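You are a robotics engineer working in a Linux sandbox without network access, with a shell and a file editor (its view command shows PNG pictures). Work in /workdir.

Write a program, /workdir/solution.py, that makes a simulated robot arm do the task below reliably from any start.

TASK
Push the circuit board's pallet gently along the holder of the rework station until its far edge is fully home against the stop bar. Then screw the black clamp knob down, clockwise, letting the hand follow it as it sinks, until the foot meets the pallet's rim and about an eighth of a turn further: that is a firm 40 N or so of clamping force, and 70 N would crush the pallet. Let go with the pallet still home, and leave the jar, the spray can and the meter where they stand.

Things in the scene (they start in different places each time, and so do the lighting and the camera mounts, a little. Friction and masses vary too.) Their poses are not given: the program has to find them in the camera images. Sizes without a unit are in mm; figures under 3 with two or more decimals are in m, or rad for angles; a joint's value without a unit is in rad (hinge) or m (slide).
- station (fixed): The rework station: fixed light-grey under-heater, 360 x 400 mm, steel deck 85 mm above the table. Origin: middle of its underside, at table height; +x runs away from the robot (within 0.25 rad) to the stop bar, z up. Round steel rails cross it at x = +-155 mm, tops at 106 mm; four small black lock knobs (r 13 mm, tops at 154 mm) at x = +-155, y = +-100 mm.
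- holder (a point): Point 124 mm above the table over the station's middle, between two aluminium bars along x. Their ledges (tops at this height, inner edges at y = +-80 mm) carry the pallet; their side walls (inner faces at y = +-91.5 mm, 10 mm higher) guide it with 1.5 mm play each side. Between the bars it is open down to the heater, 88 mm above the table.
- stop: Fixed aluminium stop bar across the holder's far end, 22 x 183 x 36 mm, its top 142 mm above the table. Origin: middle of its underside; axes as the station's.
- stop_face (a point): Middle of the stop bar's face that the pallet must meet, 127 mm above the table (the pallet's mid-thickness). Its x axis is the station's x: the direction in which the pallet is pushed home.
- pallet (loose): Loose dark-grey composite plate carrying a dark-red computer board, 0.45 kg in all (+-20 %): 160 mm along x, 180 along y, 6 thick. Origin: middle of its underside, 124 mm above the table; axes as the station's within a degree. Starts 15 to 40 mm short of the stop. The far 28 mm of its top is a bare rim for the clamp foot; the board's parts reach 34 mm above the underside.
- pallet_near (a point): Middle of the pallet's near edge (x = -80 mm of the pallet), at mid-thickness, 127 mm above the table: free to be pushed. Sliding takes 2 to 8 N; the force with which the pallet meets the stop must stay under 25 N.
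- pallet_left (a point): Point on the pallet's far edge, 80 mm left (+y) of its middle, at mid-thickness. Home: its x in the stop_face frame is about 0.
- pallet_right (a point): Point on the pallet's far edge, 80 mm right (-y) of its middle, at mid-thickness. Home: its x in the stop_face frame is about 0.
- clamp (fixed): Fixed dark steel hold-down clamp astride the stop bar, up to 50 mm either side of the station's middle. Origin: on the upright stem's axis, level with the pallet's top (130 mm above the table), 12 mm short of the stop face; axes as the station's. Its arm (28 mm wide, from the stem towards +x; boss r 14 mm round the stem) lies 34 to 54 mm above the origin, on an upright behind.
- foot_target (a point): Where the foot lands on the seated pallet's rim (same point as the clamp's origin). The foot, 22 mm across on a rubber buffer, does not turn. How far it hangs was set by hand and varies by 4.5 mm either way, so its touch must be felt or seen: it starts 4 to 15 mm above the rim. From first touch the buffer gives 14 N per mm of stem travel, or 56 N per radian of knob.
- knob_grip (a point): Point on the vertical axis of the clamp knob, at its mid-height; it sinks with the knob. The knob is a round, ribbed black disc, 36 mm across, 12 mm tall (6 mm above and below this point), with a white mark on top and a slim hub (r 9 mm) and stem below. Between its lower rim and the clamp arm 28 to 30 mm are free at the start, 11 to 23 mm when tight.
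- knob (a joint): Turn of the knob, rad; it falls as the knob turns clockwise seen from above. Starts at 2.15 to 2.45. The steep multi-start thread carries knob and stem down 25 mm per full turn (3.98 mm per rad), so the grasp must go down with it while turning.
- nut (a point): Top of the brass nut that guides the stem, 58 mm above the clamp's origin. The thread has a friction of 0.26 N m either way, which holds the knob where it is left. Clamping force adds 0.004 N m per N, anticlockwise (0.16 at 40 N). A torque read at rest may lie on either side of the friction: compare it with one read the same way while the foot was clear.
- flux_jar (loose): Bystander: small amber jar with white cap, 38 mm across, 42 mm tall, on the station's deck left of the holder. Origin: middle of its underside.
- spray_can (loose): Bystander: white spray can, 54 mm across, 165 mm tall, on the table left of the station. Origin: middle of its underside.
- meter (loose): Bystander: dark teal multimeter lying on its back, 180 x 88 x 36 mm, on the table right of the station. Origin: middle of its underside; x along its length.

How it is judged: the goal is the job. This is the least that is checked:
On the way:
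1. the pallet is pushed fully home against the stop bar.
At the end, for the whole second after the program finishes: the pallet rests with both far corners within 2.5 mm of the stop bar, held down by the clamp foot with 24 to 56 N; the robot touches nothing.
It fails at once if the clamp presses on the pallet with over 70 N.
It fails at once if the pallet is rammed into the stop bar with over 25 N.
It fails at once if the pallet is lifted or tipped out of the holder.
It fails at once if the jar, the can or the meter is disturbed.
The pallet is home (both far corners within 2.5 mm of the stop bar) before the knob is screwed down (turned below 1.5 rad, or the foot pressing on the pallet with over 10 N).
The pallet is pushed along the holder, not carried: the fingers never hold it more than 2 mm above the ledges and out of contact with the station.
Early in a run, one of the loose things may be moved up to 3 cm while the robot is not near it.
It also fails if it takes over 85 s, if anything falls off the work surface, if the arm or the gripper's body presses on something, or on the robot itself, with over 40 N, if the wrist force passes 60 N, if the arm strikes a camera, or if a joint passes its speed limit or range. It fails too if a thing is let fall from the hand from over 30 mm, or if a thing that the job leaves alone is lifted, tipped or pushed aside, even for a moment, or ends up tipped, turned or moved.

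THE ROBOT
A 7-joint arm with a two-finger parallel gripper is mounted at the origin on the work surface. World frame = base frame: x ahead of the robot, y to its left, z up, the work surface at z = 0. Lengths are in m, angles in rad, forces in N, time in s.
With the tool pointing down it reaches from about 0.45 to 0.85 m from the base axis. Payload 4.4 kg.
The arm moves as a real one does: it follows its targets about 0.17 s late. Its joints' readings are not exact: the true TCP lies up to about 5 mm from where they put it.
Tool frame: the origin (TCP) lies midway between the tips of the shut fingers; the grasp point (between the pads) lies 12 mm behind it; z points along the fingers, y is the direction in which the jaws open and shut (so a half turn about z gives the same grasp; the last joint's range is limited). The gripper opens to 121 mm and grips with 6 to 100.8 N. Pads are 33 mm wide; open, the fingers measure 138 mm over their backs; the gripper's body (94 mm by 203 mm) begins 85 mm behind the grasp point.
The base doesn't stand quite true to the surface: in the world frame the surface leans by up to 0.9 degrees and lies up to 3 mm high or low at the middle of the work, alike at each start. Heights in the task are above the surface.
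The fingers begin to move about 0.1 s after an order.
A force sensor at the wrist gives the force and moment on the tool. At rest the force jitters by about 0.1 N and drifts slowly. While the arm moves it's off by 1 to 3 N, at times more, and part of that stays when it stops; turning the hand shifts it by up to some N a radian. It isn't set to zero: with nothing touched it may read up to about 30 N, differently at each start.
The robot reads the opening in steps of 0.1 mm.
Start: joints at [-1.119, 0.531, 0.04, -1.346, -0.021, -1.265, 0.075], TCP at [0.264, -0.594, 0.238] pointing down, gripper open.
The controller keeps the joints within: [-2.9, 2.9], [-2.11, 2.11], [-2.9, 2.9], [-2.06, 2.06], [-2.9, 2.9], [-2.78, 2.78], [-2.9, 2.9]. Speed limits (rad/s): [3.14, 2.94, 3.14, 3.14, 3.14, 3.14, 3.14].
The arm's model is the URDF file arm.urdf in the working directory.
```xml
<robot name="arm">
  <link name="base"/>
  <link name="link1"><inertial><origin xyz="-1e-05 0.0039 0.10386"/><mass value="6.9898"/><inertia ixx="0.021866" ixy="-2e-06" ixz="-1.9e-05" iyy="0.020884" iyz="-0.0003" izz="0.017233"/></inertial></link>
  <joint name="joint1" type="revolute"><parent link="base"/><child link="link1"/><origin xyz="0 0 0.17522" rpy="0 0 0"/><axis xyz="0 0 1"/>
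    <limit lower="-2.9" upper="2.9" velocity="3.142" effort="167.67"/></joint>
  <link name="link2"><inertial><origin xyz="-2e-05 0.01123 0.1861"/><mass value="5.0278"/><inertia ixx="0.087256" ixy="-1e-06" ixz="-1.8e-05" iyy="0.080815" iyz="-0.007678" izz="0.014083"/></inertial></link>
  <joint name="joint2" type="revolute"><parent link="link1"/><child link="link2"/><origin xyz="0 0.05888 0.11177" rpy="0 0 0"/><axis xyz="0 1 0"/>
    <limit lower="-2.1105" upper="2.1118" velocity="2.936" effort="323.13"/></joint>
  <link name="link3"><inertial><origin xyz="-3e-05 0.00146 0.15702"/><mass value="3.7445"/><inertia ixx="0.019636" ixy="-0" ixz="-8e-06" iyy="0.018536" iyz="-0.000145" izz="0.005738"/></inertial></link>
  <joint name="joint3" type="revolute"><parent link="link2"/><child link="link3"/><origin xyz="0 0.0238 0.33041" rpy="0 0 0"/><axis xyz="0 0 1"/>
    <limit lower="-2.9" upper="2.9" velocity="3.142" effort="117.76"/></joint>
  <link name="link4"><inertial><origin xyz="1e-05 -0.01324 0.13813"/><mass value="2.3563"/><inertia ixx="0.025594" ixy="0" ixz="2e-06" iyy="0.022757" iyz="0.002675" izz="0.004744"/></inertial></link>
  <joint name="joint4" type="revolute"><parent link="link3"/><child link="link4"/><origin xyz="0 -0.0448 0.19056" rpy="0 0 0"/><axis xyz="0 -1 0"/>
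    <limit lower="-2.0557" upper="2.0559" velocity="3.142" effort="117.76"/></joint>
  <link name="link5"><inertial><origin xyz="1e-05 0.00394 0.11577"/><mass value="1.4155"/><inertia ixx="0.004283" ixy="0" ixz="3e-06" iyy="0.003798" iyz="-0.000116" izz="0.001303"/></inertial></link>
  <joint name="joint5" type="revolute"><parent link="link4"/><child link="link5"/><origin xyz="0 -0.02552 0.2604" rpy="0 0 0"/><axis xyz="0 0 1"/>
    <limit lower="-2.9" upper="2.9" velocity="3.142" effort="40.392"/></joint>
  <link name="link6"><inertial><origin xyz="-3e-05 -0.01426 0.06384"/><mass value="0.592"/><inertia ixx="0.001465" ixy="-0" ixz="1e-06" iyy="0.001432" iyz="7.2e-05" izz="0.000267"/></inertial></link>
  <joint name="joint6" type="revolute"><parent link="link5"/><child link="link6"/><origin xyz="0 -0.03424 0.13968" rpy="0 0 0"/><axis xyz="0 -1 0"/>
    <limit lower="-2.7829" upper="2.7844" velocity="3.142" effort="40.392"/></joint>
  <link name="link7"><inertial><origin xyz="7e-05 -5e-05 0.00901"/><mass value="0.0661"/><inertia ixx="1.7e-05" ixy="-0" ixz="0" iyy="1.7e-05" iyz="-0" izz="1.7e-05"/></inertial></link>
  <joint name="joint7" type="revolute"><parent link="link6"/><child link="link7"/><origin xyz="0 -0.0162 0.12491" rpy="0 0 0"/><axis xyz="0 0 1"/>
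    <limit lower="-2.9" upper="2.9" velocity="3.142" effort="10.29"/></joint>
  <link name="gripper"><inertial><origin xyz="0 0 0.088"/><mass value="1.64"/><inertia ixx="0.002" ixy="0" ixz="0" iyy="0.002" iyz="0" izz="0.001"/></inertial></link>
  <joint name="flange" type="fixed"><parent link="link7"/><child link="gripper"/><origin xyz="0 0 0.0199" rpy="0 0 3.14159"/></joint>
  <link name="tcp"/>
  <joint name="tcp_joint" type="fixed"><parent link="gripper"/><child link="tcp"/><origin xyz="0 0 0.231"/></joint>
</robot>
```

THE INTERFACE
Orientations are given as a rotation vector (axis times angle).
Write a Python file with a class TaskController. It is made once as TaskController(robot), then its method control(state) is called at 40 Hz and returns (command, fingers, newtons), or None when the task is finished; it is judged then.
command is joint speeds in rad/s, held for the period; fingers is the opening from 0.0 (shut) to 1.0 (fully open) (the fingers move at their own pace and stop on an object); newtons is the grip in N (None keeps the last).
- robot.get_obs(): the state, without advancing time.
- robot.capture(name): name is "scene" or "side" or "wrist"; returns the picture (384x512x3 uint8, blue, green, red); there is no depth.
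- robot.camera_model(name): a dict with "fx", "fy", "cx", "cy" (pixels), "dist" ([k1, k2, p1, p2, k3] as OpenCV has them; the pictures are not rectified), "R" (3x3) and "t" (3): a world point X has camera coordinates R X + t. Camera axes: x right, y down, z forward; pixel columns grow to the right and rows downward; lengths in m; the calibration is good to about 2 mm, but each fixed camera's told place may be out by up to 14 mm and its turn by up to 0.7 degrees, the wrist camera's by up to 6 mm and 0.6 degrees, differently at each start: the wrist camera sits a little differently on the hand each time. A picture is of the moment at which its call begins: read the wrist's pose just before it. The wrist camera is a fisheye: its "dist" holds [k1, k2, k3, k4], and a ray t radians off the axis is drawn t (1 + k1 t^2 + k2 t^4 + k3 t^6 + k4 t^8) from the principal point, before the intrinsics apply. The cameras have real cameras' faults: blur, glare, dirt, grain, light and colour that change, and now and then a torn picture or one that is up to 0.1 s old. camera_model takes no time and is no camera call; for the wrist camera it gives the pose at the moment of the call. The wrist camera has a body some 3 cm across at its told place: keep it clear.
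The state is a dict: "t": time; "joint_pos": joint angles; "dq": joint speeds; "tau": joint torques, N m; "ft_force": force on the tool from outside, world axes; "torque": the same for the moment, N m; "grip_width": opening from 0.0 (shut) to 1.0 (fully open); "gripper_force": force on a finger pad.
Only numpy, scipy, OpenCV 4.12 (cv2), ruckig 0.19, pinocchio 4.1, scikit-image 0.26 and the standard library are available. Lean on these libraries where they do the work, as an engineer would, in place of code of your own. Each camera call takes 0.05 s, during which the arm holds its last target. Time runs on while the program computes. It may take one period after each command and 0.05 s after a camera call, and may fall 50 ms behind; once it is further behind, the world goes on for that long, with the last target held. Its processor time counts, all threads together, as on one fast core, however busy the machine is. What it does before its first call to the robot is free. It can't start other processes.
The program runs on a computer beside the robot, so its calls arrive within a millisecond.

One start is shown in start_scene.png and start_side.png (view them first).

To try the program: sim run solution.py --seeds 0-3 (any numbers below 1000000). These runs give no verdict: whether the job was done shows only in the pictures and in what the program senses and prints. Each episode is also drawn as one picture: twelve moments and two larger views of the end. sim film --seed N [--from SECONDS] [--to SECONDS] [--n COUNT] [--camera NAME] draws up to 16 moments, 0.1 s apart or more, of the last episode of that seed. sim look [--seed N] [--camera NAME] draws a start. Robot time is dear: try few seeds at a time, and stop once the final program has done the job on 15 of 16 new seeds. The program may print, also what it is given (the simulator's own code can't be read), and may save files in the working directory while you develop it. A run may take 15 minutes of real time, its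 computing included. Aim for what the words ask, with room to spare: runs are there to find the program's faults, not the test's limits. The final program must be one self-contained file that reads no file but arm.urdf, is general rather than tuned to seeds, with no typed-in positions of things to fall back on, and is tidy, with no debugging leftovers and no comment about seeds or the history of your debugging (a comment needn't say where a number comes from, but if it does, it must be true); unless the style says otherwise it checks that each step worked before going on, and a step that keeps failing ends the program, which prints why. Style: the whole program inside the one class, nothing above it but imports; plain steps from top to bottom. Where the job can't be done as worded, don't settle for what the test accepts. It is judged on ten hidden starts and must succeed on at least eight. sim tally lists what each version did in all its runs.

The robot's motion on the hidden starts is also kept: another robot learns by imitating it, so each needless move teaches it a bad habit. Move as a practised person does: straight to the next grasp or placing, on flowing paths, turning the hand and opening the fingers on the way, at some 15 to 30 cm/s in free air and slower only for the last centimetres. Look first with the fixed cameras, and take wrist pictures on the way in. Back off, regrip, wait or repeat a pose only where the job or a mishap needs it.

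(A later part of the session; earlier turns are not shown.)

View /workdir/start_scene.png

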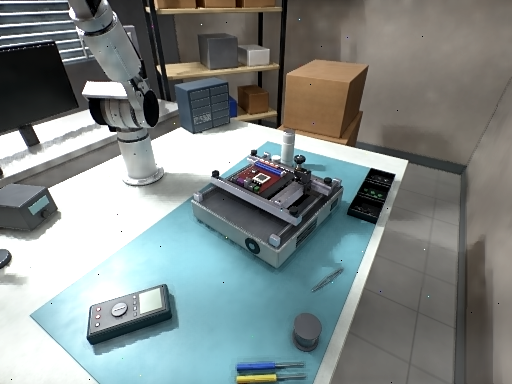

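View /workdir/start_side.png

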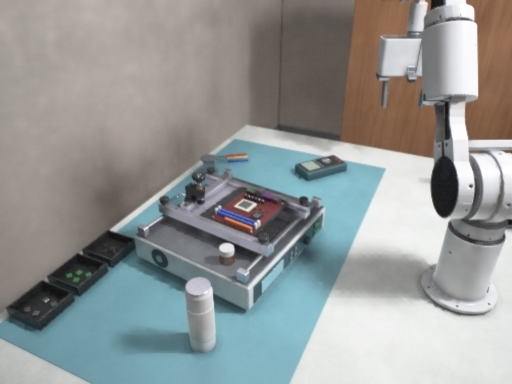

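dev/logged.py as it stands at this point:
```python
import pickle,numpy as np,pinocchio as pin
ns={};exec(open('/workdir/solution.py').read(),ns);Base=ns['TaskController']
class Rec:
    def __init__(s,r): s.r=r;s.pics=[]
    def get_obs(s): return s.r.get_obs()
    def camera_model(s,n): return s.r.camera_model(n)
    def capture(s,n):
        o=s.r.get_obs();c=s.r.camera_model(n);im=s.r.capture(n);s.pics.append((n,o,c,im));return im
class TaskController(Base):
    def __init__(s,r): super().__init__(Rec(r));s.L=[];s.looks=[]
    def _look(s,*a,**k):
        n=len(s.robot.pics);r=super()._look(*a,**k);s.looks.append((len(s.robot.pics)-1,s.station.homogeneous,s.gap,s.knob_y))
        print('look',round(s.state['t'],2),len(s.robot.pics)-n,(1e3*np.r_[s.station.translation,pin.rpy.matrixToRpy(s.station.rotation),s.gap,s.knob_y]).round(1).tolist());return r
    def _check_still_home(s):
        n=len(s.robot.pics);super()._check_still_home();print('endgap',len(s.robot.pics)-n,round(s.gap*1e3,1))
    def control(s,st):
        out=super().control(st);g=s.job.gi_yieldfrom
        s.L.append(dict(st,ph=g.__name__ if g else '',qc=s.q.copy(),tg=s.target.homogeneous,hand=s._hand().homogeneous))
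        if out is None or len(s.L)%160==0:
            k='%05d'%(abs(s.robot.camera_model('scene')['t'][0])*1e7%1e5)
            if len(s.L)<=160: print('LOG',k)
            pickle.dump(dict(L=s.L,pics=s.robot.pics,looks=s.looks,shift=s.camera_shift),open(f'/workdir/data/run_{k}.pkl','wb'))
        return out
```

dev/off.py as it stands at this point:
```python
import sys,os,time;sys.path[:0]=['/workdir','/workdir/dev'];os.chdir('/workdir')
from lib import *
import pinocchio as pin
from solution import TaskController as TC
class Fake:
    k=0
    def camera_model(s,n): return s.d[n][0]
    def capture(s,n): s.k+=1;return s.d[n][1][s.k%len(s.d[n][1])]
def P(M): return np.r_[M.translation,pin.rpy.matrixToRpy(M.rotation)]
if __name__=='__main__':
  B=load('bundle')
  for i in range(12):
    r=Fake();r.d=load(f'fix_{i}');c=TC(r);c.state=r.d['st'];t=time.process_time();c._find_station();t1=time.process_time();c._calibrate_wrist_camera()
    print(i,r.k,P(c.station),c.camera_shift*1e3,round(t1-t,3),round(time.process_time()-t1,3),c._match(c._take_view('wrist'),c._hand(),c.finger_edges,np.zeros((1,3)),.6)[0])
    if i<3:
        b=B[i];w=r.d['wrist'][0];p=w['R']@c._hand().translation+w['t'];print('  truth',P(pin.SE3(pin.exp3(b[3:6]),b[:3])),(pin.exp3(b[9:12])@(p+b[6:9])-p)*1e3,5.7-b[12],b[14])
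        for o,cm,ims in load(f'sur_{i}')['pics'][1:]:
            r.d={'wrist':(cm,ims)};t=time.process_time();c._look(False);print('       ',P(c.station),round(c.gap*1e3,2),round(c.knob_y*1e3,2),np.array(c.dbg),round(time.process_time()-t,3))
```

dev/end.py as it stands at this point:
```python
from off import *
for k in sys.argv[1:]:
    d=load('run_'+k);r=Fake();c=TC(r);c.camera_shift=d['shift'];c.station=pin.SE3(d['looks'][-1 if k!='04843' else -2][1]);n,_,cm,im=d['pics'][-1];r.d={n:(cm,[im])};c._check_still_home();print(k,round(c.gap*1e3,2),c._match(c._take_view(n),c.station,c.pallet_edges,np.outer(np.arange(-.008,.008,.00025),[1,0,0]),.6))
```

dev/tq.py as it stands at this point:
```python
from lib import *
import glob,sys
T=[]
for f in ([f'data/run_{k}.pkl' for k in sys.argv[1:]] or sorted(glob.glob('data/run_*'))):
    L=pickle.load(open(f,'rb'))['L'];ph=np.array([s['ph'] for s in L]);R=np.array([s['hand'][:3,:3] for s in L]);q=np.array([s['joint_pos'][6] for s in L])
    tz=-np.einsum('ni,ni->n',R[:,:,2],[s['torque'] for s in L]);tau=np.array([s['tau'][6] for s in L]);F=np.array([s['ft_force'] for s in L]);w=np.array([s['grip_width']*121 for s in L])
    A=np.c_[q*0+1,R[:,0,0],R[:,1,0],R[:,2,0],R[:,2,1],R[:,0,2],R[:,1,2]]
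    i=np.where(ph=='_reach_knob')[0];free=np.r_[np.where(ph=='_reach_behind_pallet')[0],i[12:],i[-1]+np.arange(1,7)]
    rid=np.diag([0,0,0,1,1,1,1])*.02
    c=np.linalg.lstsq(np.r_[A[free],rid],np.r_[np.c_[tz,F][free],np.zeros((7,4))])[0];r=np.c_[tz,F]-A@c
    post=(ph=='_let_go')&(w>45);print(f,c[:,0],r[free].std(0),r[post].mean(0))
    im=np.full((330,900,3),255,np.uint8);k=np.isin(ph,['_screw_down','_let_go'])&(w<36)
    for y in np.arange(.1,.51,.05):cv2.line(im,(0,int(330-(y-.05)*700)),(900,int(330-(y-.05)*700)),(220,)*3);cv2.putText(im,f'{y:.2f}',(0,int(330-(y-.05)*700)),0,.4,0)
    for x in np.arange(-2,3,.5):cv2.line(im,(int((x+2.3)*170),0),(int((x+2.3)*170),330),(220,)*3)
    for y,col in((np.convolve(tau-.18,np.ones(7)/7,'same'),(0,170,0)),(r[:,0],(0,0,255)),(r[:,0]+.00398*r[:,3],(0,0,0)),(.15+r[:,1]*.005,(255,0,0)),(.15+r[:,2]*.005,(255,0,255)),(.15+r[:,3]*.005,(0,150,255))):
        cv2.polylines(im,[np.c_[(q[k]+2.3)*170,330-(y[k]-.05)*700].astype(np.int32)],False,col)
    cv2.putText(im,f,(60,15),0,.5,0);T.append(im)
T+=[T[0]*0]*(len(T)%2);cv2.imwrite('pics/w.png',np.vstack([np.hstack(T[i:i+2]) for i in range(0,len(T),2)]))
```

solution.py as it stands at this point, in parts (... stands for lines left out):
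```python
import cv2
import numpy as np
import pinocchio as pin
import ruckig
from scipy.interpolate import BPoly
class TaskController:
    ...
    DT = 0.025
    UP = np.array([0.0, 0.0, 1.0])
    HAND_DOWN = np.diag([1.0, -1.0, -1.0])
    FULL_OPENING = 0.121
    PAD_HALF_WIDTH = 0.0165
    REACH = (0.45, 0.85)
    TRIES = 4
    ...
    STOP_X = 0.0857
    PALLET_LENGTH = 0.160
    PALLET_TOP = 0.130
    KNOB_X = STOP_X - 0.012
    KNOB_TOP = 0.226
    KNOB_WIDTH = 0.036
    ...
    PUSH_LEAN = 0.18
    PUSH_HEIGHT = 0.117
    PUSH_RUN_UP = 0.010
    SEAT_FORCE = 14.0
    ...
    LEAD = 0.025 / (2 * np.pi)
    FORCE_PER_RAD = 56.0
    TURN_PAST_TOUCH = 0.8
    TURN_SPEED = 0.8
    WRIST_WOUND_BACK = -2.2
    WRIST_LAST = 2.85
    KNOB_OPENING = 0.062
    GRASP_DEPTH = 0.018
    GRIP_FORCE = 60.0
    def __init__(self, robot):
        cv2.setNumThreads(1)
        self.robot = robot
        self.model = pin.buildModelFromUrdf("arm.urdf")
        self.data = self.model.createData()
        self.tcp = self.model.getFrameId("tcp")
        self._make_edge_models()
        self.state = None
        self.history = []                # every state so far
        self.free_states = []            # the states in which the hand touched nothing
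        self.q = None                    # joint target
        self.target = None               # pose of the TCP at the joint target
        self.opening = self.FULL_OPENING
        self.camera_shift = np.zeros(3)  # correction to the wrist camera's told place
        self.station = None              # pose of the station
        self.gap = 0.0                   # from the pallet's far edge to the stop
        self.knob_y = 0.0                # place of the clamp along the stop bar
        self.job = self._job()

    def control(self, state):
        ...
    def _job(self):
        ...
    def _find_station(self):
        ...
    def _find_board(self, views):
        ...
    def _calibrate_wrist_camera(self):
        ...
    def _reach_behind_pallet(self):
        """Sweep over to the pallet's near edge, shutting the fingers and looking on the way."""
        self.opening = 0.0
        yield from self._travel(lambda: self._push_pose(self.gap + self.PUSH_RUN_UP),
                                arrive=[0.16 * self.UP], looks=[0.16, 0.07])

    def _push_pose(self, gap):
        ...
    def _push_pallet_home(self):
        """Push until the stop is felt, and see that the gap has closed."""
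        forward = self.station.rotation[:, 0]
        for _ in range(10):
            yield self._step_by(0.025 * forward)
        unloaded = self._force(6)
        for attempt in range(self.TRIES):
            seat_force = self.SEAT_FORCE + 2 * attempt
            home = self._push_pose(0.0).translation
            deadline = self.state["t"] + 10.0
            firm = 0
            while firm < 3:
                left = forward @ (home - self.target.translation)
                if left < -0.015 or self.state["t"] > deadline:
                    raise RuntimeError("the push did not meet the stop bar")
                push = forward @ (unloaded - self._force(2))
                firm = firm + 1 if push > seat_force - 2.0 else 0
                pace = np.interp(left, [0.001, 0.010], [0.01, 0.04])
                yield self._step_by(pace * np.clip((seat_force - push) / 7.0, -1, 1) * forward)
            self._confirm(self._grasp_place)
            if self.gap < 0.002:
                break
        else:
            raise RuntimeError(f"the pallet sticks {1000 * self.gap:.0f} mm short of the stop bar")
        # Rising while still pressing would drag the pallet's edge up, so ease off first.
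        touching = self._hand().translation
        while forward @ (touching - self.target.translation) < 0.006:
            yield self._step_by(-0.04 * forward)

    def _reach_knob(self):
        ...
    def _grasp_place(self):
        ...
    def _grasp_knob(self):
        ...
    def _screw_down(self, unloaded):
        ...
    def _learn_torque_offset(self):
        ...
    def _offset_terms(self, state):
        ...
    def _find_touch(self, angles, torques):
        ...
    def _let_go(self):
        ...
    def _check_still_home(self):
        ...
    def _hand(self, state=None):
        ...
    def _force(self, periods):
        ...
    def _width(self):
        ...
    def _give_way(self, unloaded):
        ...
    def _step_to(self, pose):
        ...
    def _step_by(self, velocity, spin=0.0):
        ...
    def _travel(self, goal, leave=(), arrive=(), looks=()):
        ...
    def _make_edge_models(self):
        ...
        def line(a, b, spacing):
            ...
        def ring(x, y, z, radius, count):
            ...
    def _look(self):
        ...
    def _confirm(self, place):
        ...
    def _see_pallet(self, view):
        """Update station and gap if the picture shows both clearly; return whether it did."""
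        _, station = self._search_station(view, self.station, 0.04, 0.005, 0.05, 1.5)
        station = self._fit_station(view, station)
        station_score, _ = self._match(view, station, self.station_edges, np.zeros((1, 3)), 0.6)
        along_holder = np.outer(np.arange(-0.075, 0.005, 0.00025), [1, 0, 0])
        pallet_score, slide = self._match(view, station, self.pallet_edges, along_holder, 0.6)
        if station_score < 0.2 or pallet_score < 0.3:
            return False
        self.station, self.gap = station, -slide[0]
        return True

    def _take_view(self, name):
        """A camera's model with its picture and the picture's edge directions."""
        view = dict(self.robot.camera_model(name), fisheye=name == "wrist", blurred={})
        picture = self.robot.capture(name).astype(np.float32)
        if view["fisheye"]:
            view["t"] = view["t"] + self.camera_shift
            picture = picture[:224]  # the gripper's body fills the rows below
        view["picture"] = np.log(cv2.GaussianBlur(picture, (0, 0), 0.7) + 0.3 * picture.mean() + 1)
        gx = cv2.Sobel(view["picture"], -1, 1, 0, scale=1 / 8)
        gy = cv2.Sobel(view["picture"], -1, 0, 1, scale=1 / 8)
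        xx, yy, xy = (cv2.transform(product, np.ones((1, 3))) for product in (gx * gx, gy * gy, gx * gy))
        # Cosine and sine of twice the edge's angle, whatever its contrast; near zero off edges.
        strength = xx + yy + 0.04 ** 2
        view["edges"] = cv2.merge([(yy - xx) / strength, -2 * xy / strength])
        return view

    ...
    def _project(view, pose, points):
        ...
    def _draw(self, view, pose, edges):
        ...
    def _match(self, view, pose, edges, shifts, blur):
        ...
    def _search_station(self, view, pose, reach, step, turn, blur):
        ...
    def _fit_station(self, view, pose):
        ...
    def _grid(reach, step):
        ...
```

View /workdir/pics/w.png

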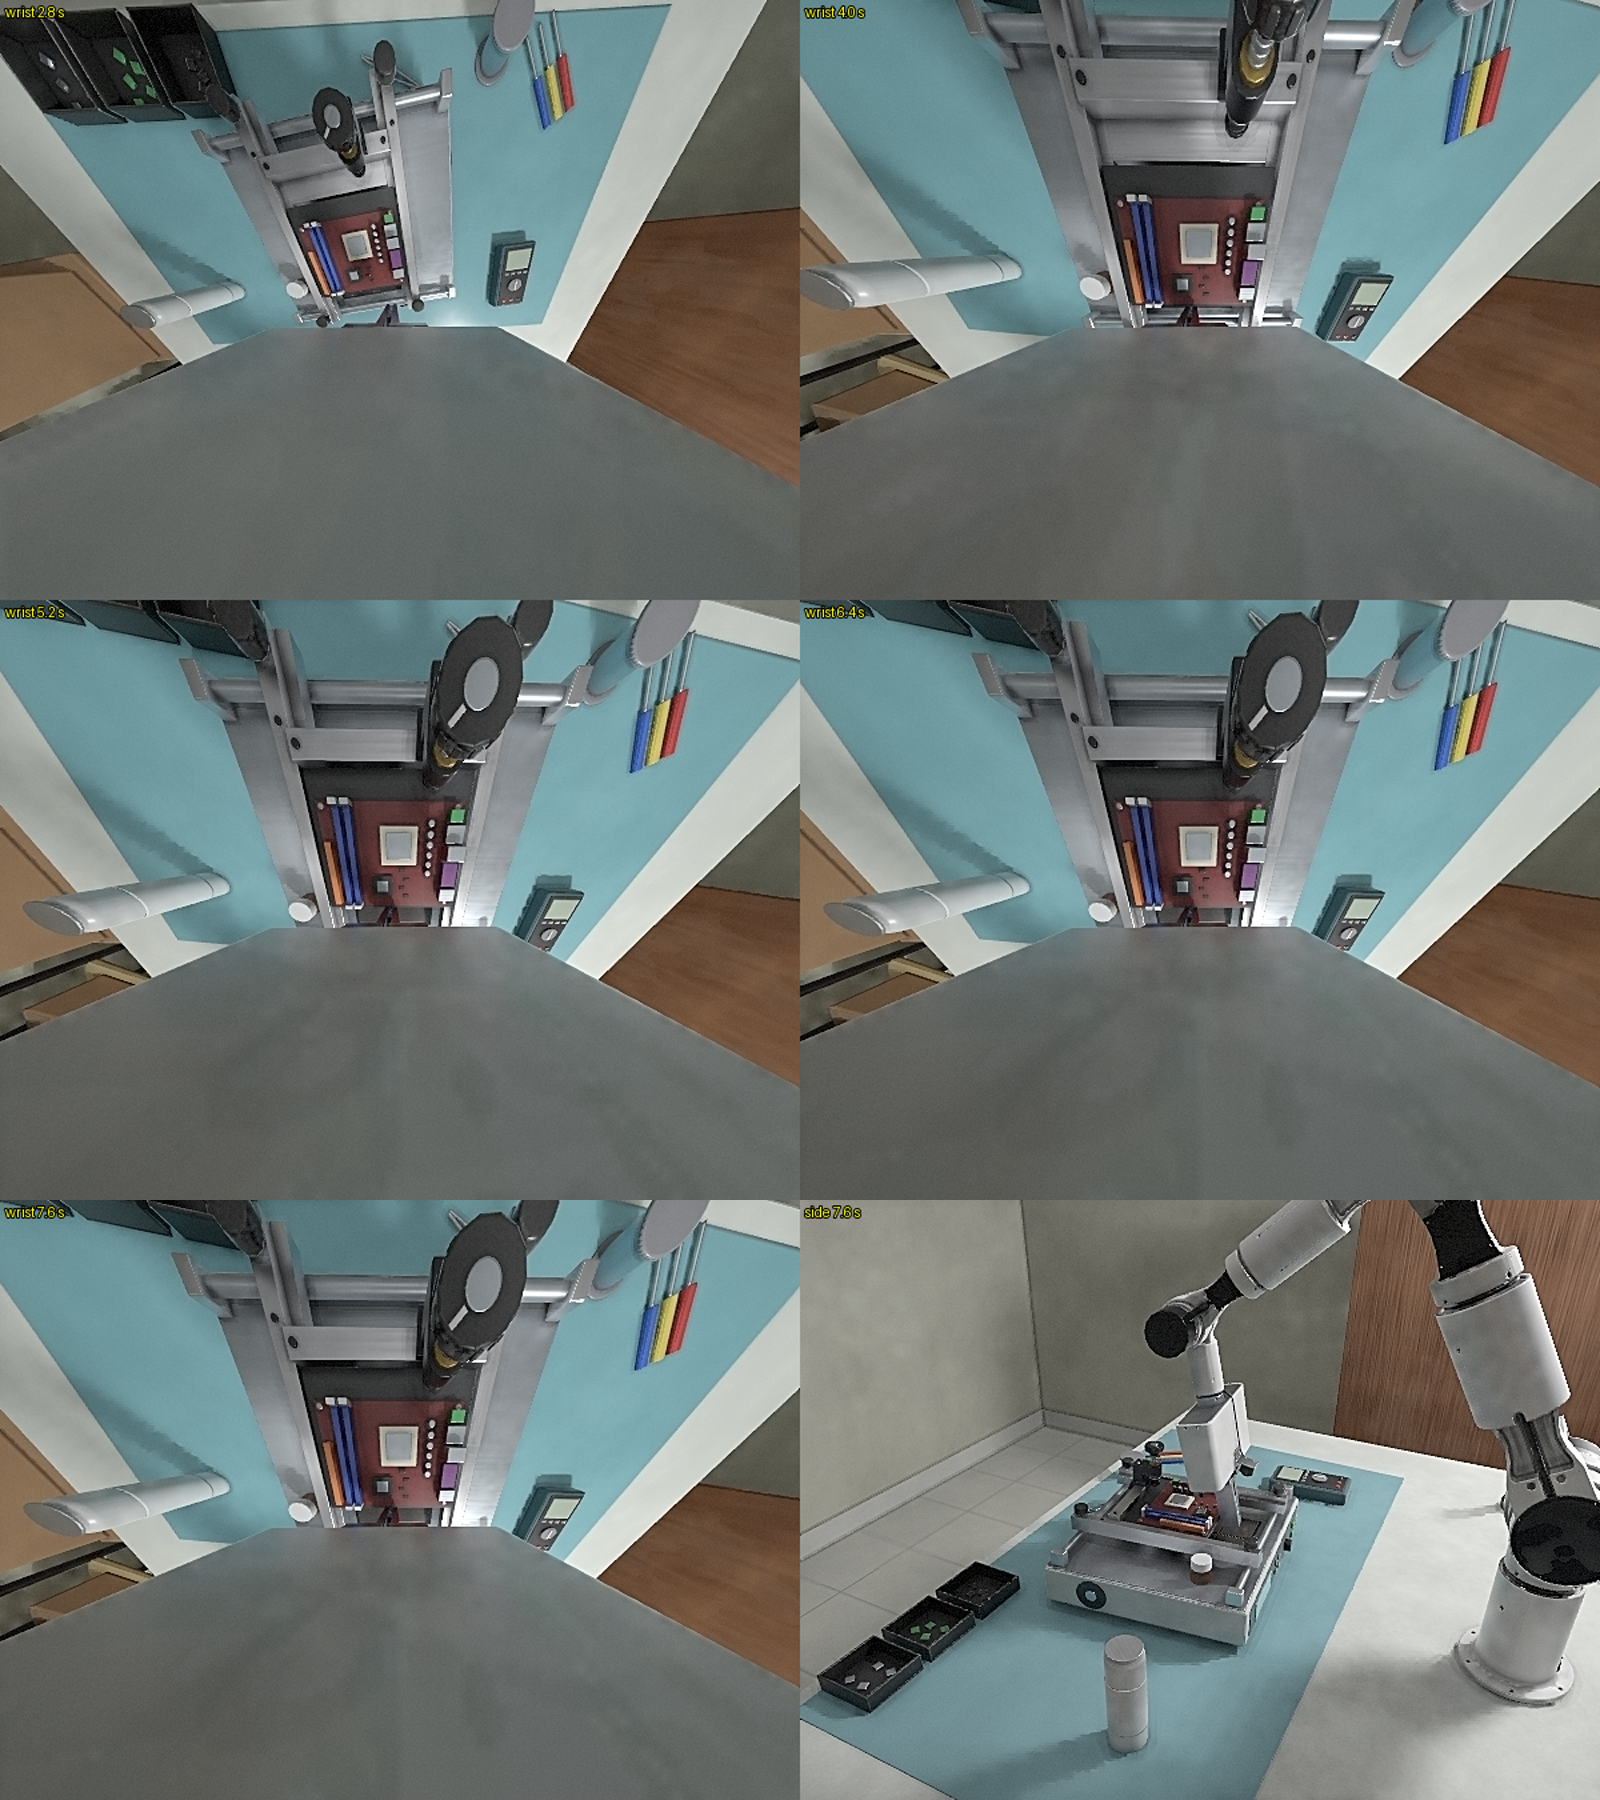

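```bash
cd /workdir; cp solution.py dev/v8.py; sim run dev/logged.py --seeds 107 | tee o.txt; cat > dev/ov2.py <<'E'
from off import *
d=load('run_'+sys.argv[1]);r=Fake();c=TC(r);c.camera_shift=d['shift'];T=[];print(d['shift'])
for i,S,gap,ky in d['looks'][:4]:
    n,_,cm,im=d['pics'][i];r.d={n:(cm,[im])};v=c._take_view(n);S=pin.SE3(S)
    im=cv2.resize(im[10:230,126:386],None,fx=3.5,fy=3.5,interpolation=cv2.INTER_CUBIC)
    for E,s,col in((c.station_edges,0,(0,255,255)),(c.pallet_edges,[-gap,0,0],(0,255,0)),(c.knob_edges,[0,ky,0],(0,0,255))):
        for u in c._project(v,S,E[:,:3]+s): cv2.circle(im,tuple(((u-[126,10]+.5)*3.5).astype(int).tolist()),2,col,-1)
    T.append(im);print(c._match(v,S,c.station_edges,np.zeros((1,3)),.6)[0],[int(100*c._match(v,S,c.pallet_edges,np.array([[x,0,0]]),.6)[0]) for x in np.arange(-.045,.008,.001)])
cv2.imwrite('pics/w.png',np.vstack([np.hstack(T[i:i+2]) for i in (0,2)]))
E
python dev/ov2.py $(grep -oP 'LOG \K\d+' o.txt)
```

View /workdir/pics/w.png

```text
seed 107: ran (7.57 s)
  peaks (forces smoothed over 0.04 s; joint_speed as a share of its limit): {'wrist_N': 25.43, 'joint_speed': 0.18}
  printed:
    look 2.38 1 [593.3, -3.3, 2.4, -4.9, 4.3, 134.6, 34.5, -40.5]
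    look 2.8 1 [596.6, -1.5, 0.1, -3.4, -12.7, 125.8, 36.2, -43.0]
    LOG 88242
    look 5.67 1 [631.4, 1.8, 1.0, 10.6, -11.1, 117.5, 36.0, 49.3]
    look 5.67 1 [631.5, 1.8, 1.2, 8.9, -12.2, 119.0, 36.0, 48.8]
    look 5.95 1 [631.3, 1.8, 1.0, 8.6, -11.0, 119.1, 36.0, 48.3]
    look 6.1 1 [631.3, 1.9, 1.1, 10.4, -9.8, 119.6, 36.2, 48.5]
    look 6.22 1 [631.3, 2.0, 1.2, 11.0, -8.0, 119.3, 36.5, 48.5]
    Stopped: the pallet sticks 36 mm short of the stop bar.
seed 107 drawn, picture: /workdir/pics/film_50_107.png
1 run
[ 0.0025 -0.001  -0.0002]
0.4940867043113308 [2, 5, 9, 16, 26, 40, 54, 66, 74, 78, 81, 81, 77, 69, 60, 52, 44, 35, 24, 12, 3, -3, -6, -7, -7, -6, -5, -2, 1, 6, 11, 17, 22, 26, 28, 29, 28, 27, 27, 27, 27, 25, 22, 21, 21, 20, 19, 18, 17, 16, 16, 19, 24]
0.5174010081561831 [1, 2, 3, 7, 17, 34, 57, 73, 82, 84, 81, 73, 62, 54, 49, 41, 29, 15, 4, -1, -4, -6, -6, -5, -4, -3, -1, 1, 6, 11, 15, 19, 20, 22, 25, 24, 25, 26, 26, 26, 25, 24, 22, 22, 22, 22, 22, 22, 20, 17, 18, 22, 25]
0.41516001591943086 [6, 6, 4, 7, 13, 27, 38, 51, 64, 69, 65, 56, 49, 44, 40, 35, 27, 16, 8, 4, 1, 0, 0, -1, 0, 0, 2, 3, 2, 0, 0, 6, 13, 17, 16, 17, 20, 17, 13, 14, 14, 12, 12, 13, 13, 13, 11, 12, 13, 14, 13, 13, 24]
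0.4134654212055239 [6, 6, 4, 5, 11, 25, 38, 51, 63, 68, 65, 57, 47, 43, 39, 35, 27, 16, 9, 4, 2, 1, -1, -2, -2, 0, 2, 3, 2, 0, 0, 5, 12, 16, 15, 13, 14, 16, 15, 14, 13, 12, 12, 13, 13, 13, 12, 12, 13, 13, 12, 14, 25]
```

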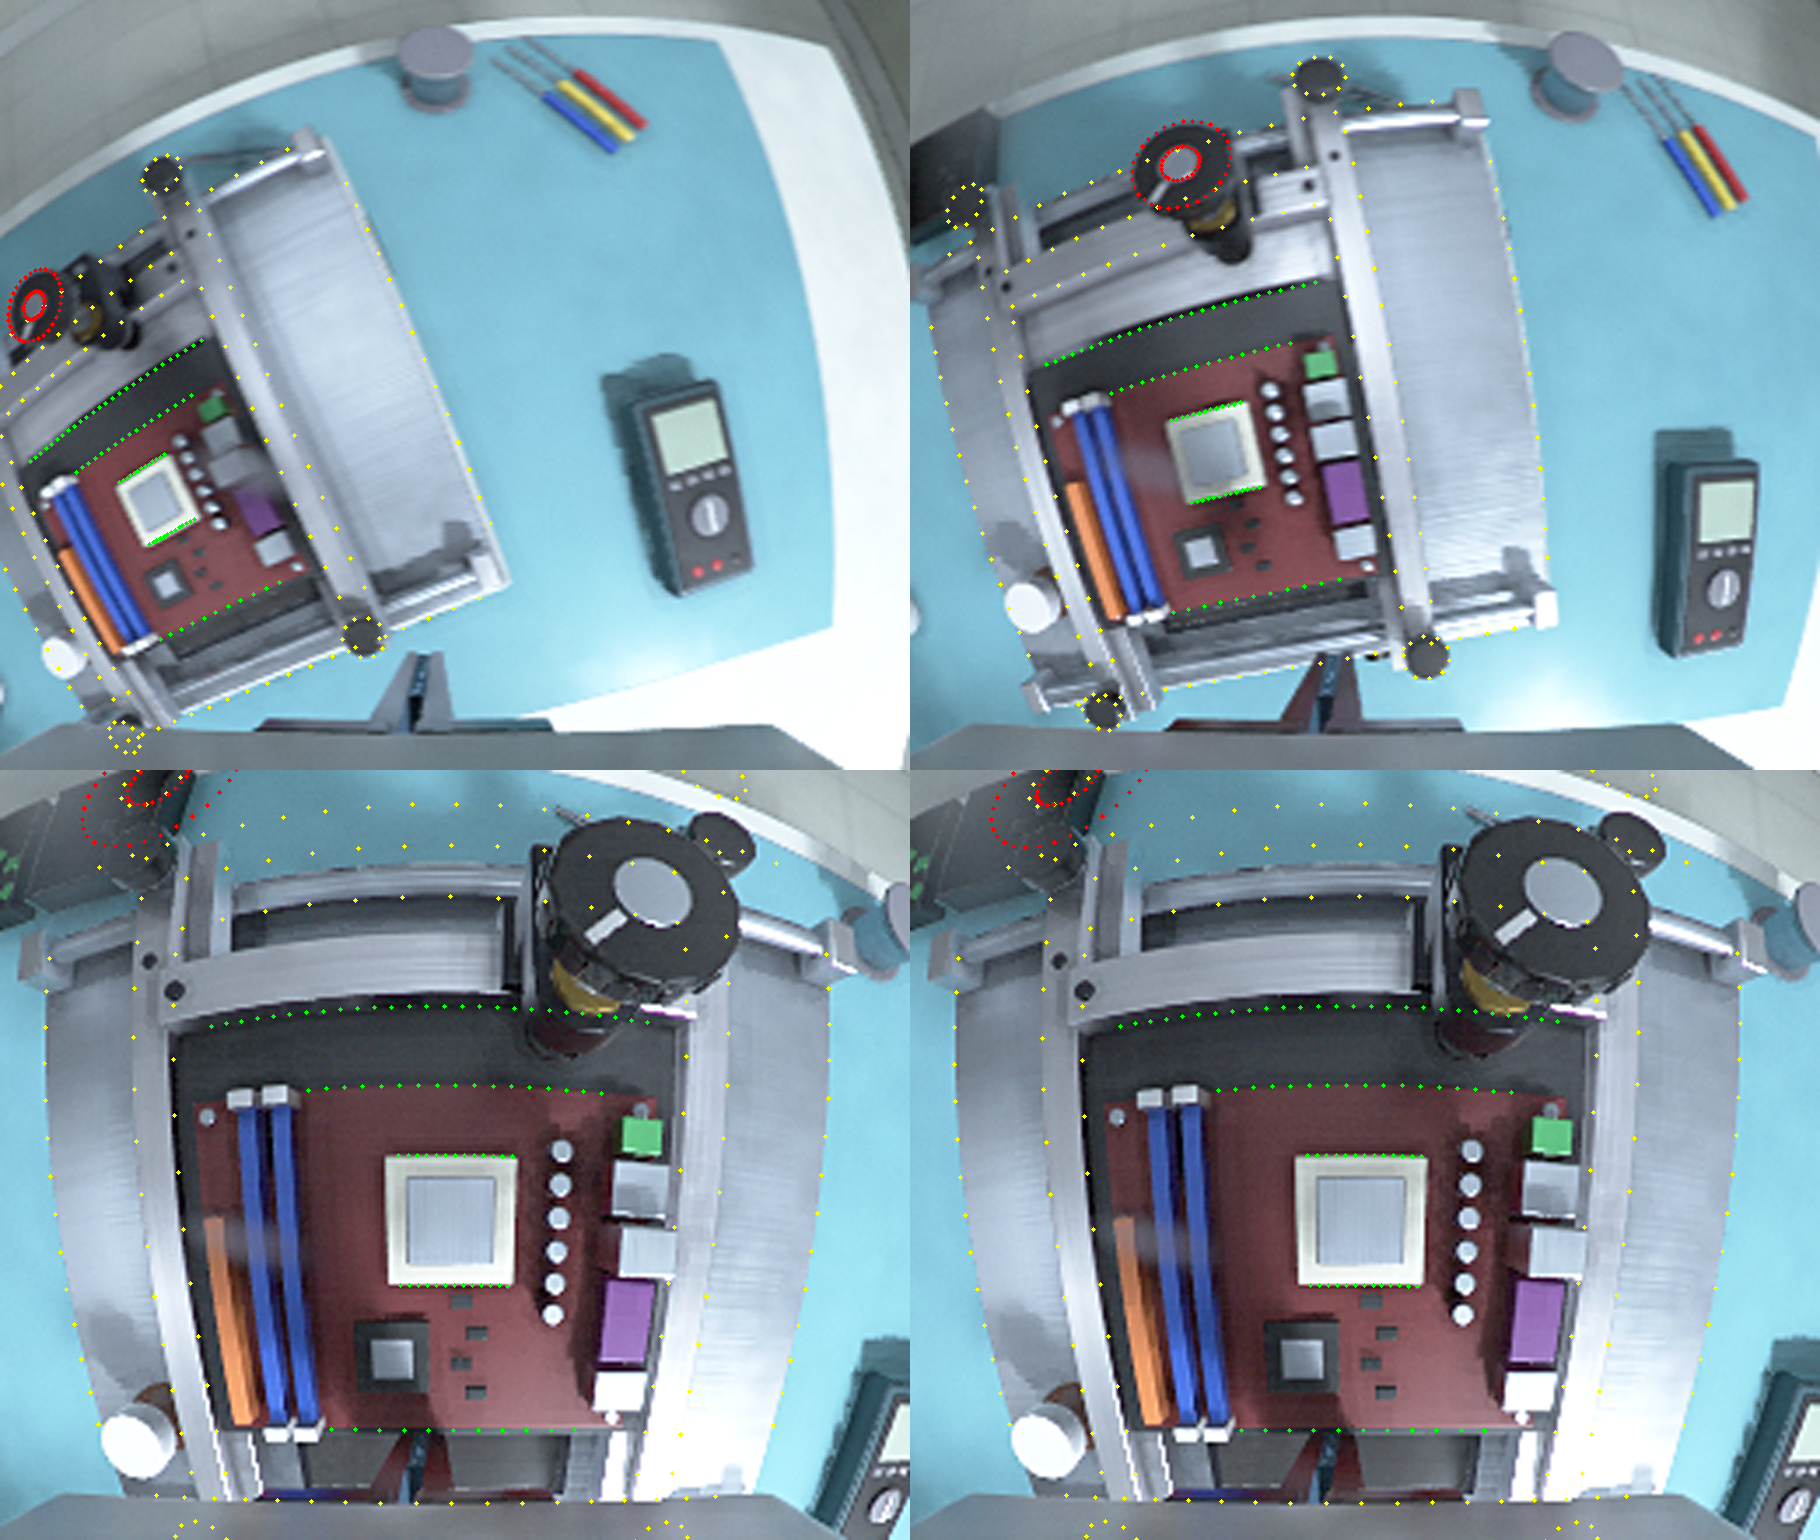

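```bash
cd /workdir; python - <<'E'
s=open('solution.py').read()
def R(a,b):
    global s
    assert a in s,a; s=s.replace(a,b)
R("picture[:224]  # the gripper's body fills the rows below","picture[:216]  # leave out the gripper's body and its outline")
R("        self.gap = 0.0  ","        self.doubt = 0.04                # how far off that pose may be\n        self.gap = 0.0  ")
R("self.station, 0.04, 0.005, 0.05, 1.5)","self.station, self.doubt, 0.005, 0.05, 1.5)")
R("looks=[0.16, 0.07])\n","looks=[0.16, 0.07])\n        self.doubt = 0.005  # later pictures show only part of the station, so they merely refine it\n")
R("self.SEAT_FORCE + 2 * attempt","self.SEAT_FORCE + attempt")
open('solution.py','w').write(s)
E
cat > dev/rep.py <<'E'
from off import *
import glob
for f in sorted(glob.glob('data/run_*')):
    d=pickle.load(open(f,'rb'));out=[]
    for doubt in(.04,.005):
        r=Fake();c=TC(r);c.state=d['L'][0];r.d={n:(cm,[im]) for n,o,cm,im in d['pics'] if o['t']<1.6};c._find_station();c._calibrate_wrist_camera()
        for n,o,cm,im in d['pics']:
            if 1.6<o['t']<7:
                if o['t']>4:c.doubt=doubt
                r.d={n:(cm,[im])};b=c._push_pose(0).translation;assert c._look();mv=np.linalg.norm(c._push_pose(0).translation-b)
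        out.append((np.r_[c._grasp_place(),c.gap,mv]*1e3).round(1))
    print(f[-9:-4],((c.camera_shift-d['shift'])*1e3).round(1),*out)
for i in range(12):
    r=Fake();r.d=load(f'fix_{i}');c=TC(r);c.state=r.d['st'];c._calibrate_wrist_camera();print((c.camera_shift*1e3).round(1),end='')
E
python dev/rep.py; echo; python dev/end.py 74357 17913 24973 14775 04843
```

```text
03926 [0.  0.5 0.1] [672.2  93.5 210.6  20.2   3.9] [672.2  93.5 210.6  20.2   3.9]
04843 [0. 0. 0.] [650.1  76.5 211.3  -0.3   1.6] [650.1  76.5 211.3  -0.3   1.6]
07213 [0. 0. 0.] [659.7  80.5 211.8  -0.5   1.8] [659.7  80.5 211.8  -0.5   1.8]
14775 [0. 0. 0.] [644.4  25.4 207.5  -0.3   1.9] [644.4  25.4 207.5  -0.3   1.9]
17913 [0. 0. 0.] [674.8  17.6 213.3  -0.3   0.7] [674.8  17.6 213.3  -0.3   0.7]
24973 [0. 0. 0.] [678.4 -96.7 207.7  -0.    1.4] [678.4 -96.7 207.7  -0.    1.4]
48245 [0. 0. 0.] [680.8 -25.1 206.1  -0.    1.7] [680.8 -25.1 206.1  -0.    1.7]
50686 [0. 0. 0.] [674.9  28.7 208.7  -0.5   1.9] [674.9  28.7 208.7  -0.5   1.9]
74357 [-0.  -0.5 -0.1] [662.8 -17.4 214.7  -0.8   1.7] [662.8 -17.4 214.7  -0.8   1.7]
75361 [0. 0. 0.] [635.2 -47.1 212.3   0.2   1.2] [635.2 -47.1 212.3   0.2   1.2]
82869 [0. 0. 0.] [647.9 -25.5 209.4  -0.    1.9] [647.9 -25.5 209.4  -0.    1.9]
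88242 [-0.5  0.5  0.1] [672.2 -38.3 208.9  -0.    0.2] [672.2 -38.3 208.9  -0.    0.2]
[2.  3.4 0.8][1.5 3.4 0.8][-3.5  2.   0.4][ 1.5 -2.  -0.4][ 0.5 -0.5 -0.1][ 2.5 -4.9 -1.1][2.  0.5 0.1][-0.5  1.   0.2][-1.5  1.   0.2][ 3.  -0.5 -0.1][-3.   2.9  0.7][3.  3.9 0.9]
74357 -0.5 (np.float64(0.5969894973695941), array([-0.001, -0.   , -0.   ]))
17913 -1.25 (np.float64(0.713536325734629), array([0., 0., 0.]))
24973 0.5 (np.float64(0.3469402173870178), array([0.0003, 0.    , 0.    ]))
14775 -0.25 (np.float64(0.5478103634558487), array([-0.0007, -0.    , -0.    ]))
04843 1.25 (np.float64(0.30508197594544145), array([-0.0027, -0.    , -0.    ]))
```

```bash
cd /workdir; sim run solution.py --seeds 200-203 > o.txt; [ $(grep -c Done o.txt) = 4 ] && sim run solution.py --seeds 204-209 >> o.txt; [ $(grep -c Done o.txt) = 10 ] && sim run solution.py --seeds 210-215 >> o.txt; grep -v -e drawn -e printed o.txt; sim tally | tail -1; python - <<'E'
import cv2,glob,numpy as np
T=[]
for s in range(200,216):
  for f in glob.glob(f'pics/film_*_{s}.png'):
    t=cv2.imread(f)[775:1125,680:1080].copy();cv2.putText(t,str(s),(5,20),0,.6,(0,255,255));T.append(t)
T+=[T[0]*0]*(-len(T)%4)
cv2.imwrite('pics/w.png',np.vstack([np.hstack(T[i:i+4]) for i in range(0,len(T),4)]))
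E
grep -n -i -e dbg -e seed -e pickle solution.py
```

View /workdir/pics/w.png

```text
seed 200: ran (14.87 s)
  peaks (forces smoothed over 0.04 s; joint_speed as a share of its limit): {'wrist_N': 16.96, 'joint_speed': 0.63}
    Done: the pallet is home and clamped, with 34 N by the knob's torque.
seed 201: ran (14.8 s)
  peaks (forces smoothed over 0.04 s; joint_speed as a share of its limit): {'wrist_N': 17.52, 'joint_speed': 0.62}
    Done: the pallet is home and clamped, with 36 N by the knob's torque.
seed 202: ran (15.07 s)
  peaks (forces smoothed over 0.04 s; joint_speed as a share of its limit): {'wrist_N': 17.47, 'joint_speed': 0.61}
    Done: the pallet is home and clamped, with 36 N by the knob's torque.
seed 203: ran (14.22 s)
  peaks (forces smoothed over 0.04 s; joint_speed as a share of its limit): {'wrist_N': 17.2, 'joint_speed': 0.61}
    Done: the pallet is home and clamped, with 34 N by the knob's torque.
4 run
seed 204: ran (15.77 s)
  peaks (forces smoothed over 0.04 s; joint_speed as a share of its limit): {'wrist_N': 16.94, 'joint_speed': 0.66}
    Done: the pallet is home and clamped, with 35 N by the knob's torque.
seed 205: ran (16.5 s)
  peaks (forces smoothed over 0.04 s; joint_speed as a share of its limit): {'wrist_N': 18.02, 'joint_speed': 0.65}
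    Done: the pallet is home and clamped, with 34 N by the knob's torque.
seed 206: ran (15.52 s)
  peaks (forces smoothed over 0.04 s; joint_speed as a share of its limit): {'wrist_N': 17.67, 'joint_speed': 0.65}
    Done: the pallet is home and clamped, with 34 N by the knob's torque.
seed 207: ran (14.65 s)
  peaks (forces smoothed over 0.04 s; joint_speed as a share of its limit): {'wrist_N': 17.01, 'joint_speed': 0.62}
    Done: the pallet is home and clamped, with 34 N by the knob's torque.
seed 208: ran (16.12 s)
  peaks (forces smoothed over 0.04 s; joint_speed as a share of its limit): {'wrist_N': 16.83, 'joint_speed': 0.6}
    Done: the pallet is home and clamped, with 34 N by the knob's torque.
seed 209: ran (15.72 s)
  peaks (forces smoothed over 0.04 s; joint_speed as a share of its limit): {'wrist_N': 18.03, 'joint_speed': 0.63}
    Done: the pallet is home and clamped, with 36 N by the knob's torque.
6 run
seed 210: ran (15.92 s)
  peaks (forces smoothed over 0.04 s; joint_speed as a share of its limit): {'wrist_N': 17.5, 'joint_speed': 0.62}
    Done: the pallet is home and clamped, with 31 N by the knob's torque.
seed 211: ran (14.12 s)
  peaks (forces smoothed over 0.04 s; joint_speed as a share of its limit): {'wrist_N': 16.94, 'joint_speed': 0.58}
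    Done: the pallet is home and clamped, with 35 N by the knob's torque.
seed 212: ran (14.02 s)
  peaks (forces smoothed over 0.04 s; joint_speed as a share of its limit): {'wrist_N': 16.55, 'joint_speed': 0.61}
    Done: the pallet is home and clamped, with 35 N by the knob's torque.
seed 213: ran (14.47 s)
  peaks (forces smoothed over 0.04 s; joint_speed as a share of its limit): {'wrist_N': 16.42, 'joint_speed': 0.61}
    Done: the pallet is home and clamped, with 36 N by the knob's torque.
seed 214: ran (14.07 s)
  peaks (forces smoothed over 0.04 s; joint_speed as a share of its limit): {'wrist_N': 17.11, 'joint_speed': 0.56}
    Done: the pallet is home and clamped, with 36 N by the knob's torque.
seed 215: ran (14.77 s)
  peaks (forces smoothed over 0.04 s; joint_speed as a share of its limit): {'wrist_N': 17.12, 'joint_speed': 0.63}
    Done: the pallet is home and clamped, with 35 N by the knob's torque.
6 run
version 9, solution.py as it stands: 16 runs, on seeds 200-215; peak wrist force 18 N, highest fall 0 mm, largest shift of a thing to be left alone 0 mm
```

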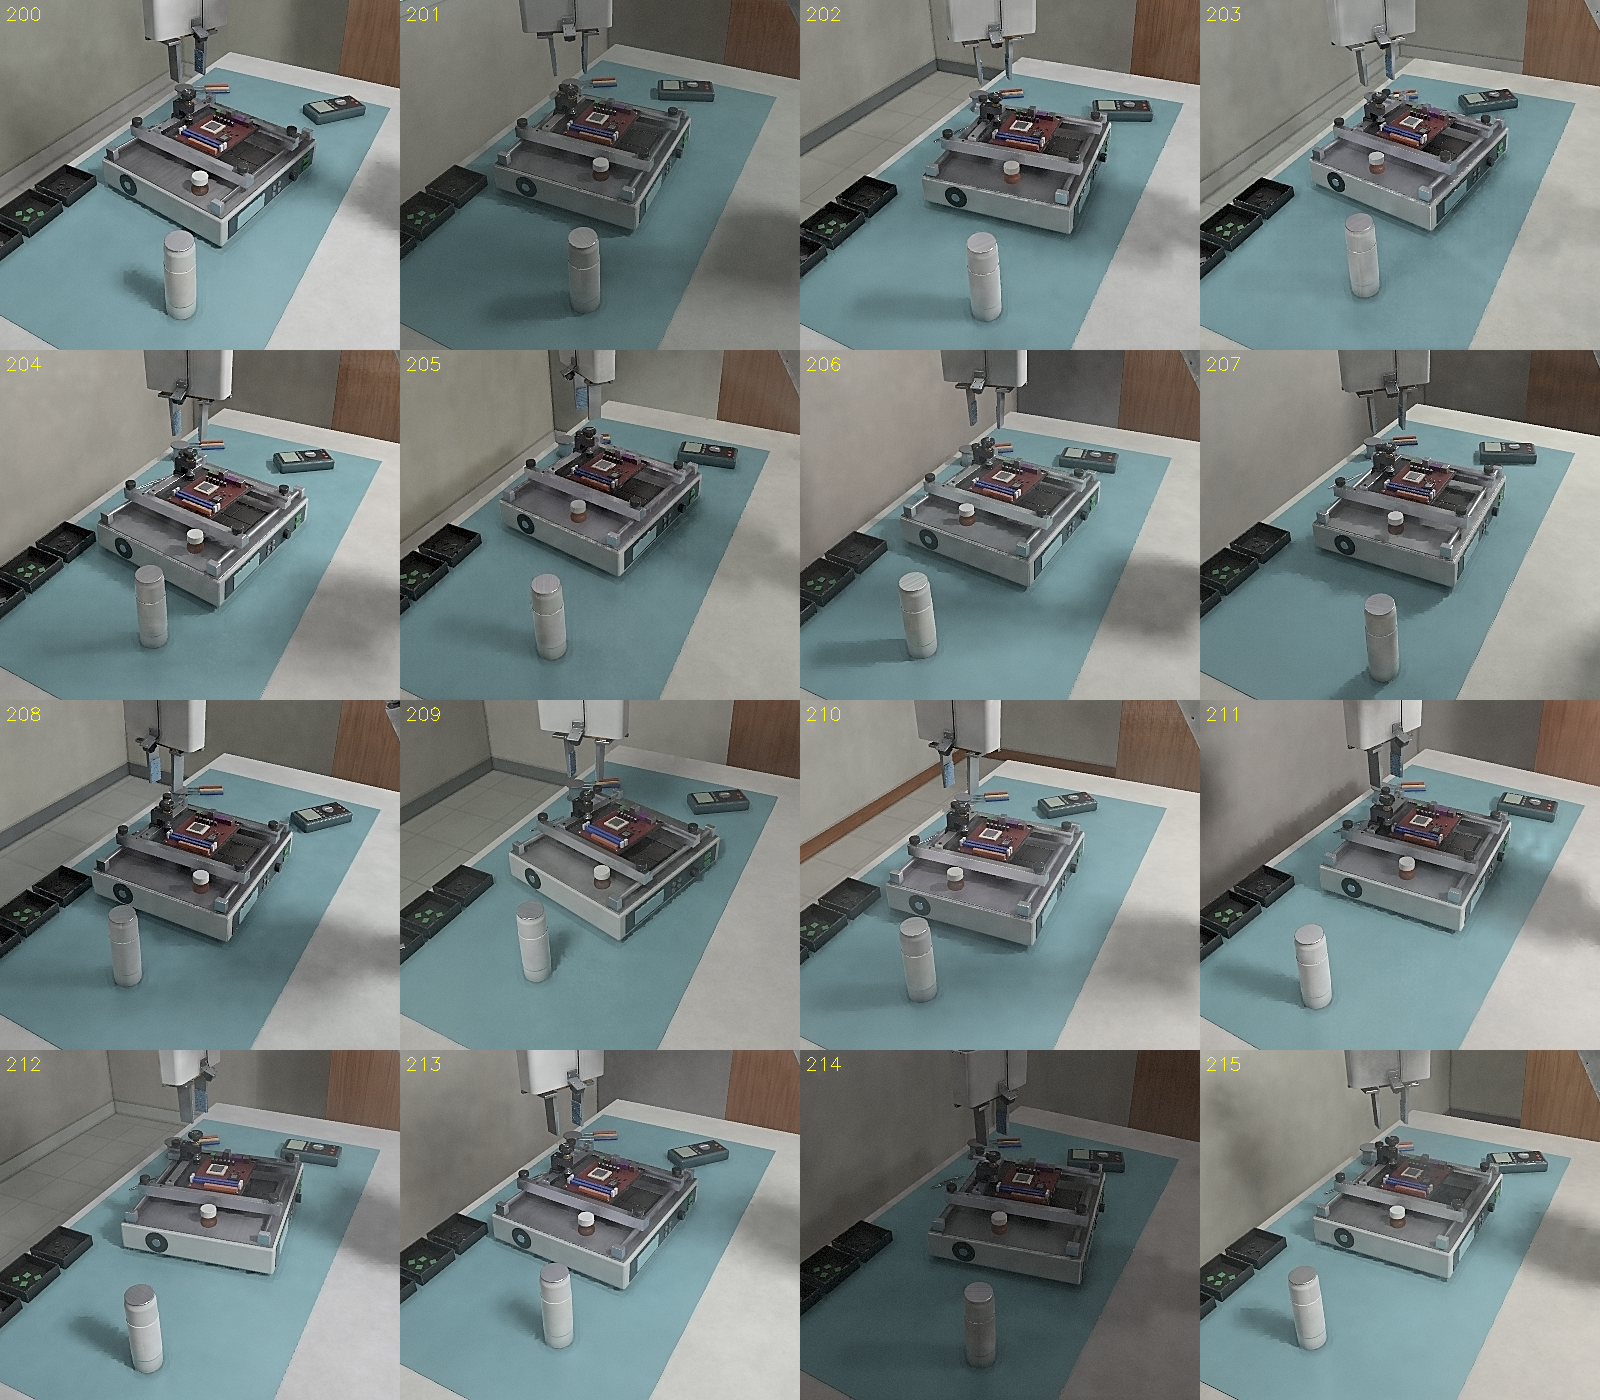

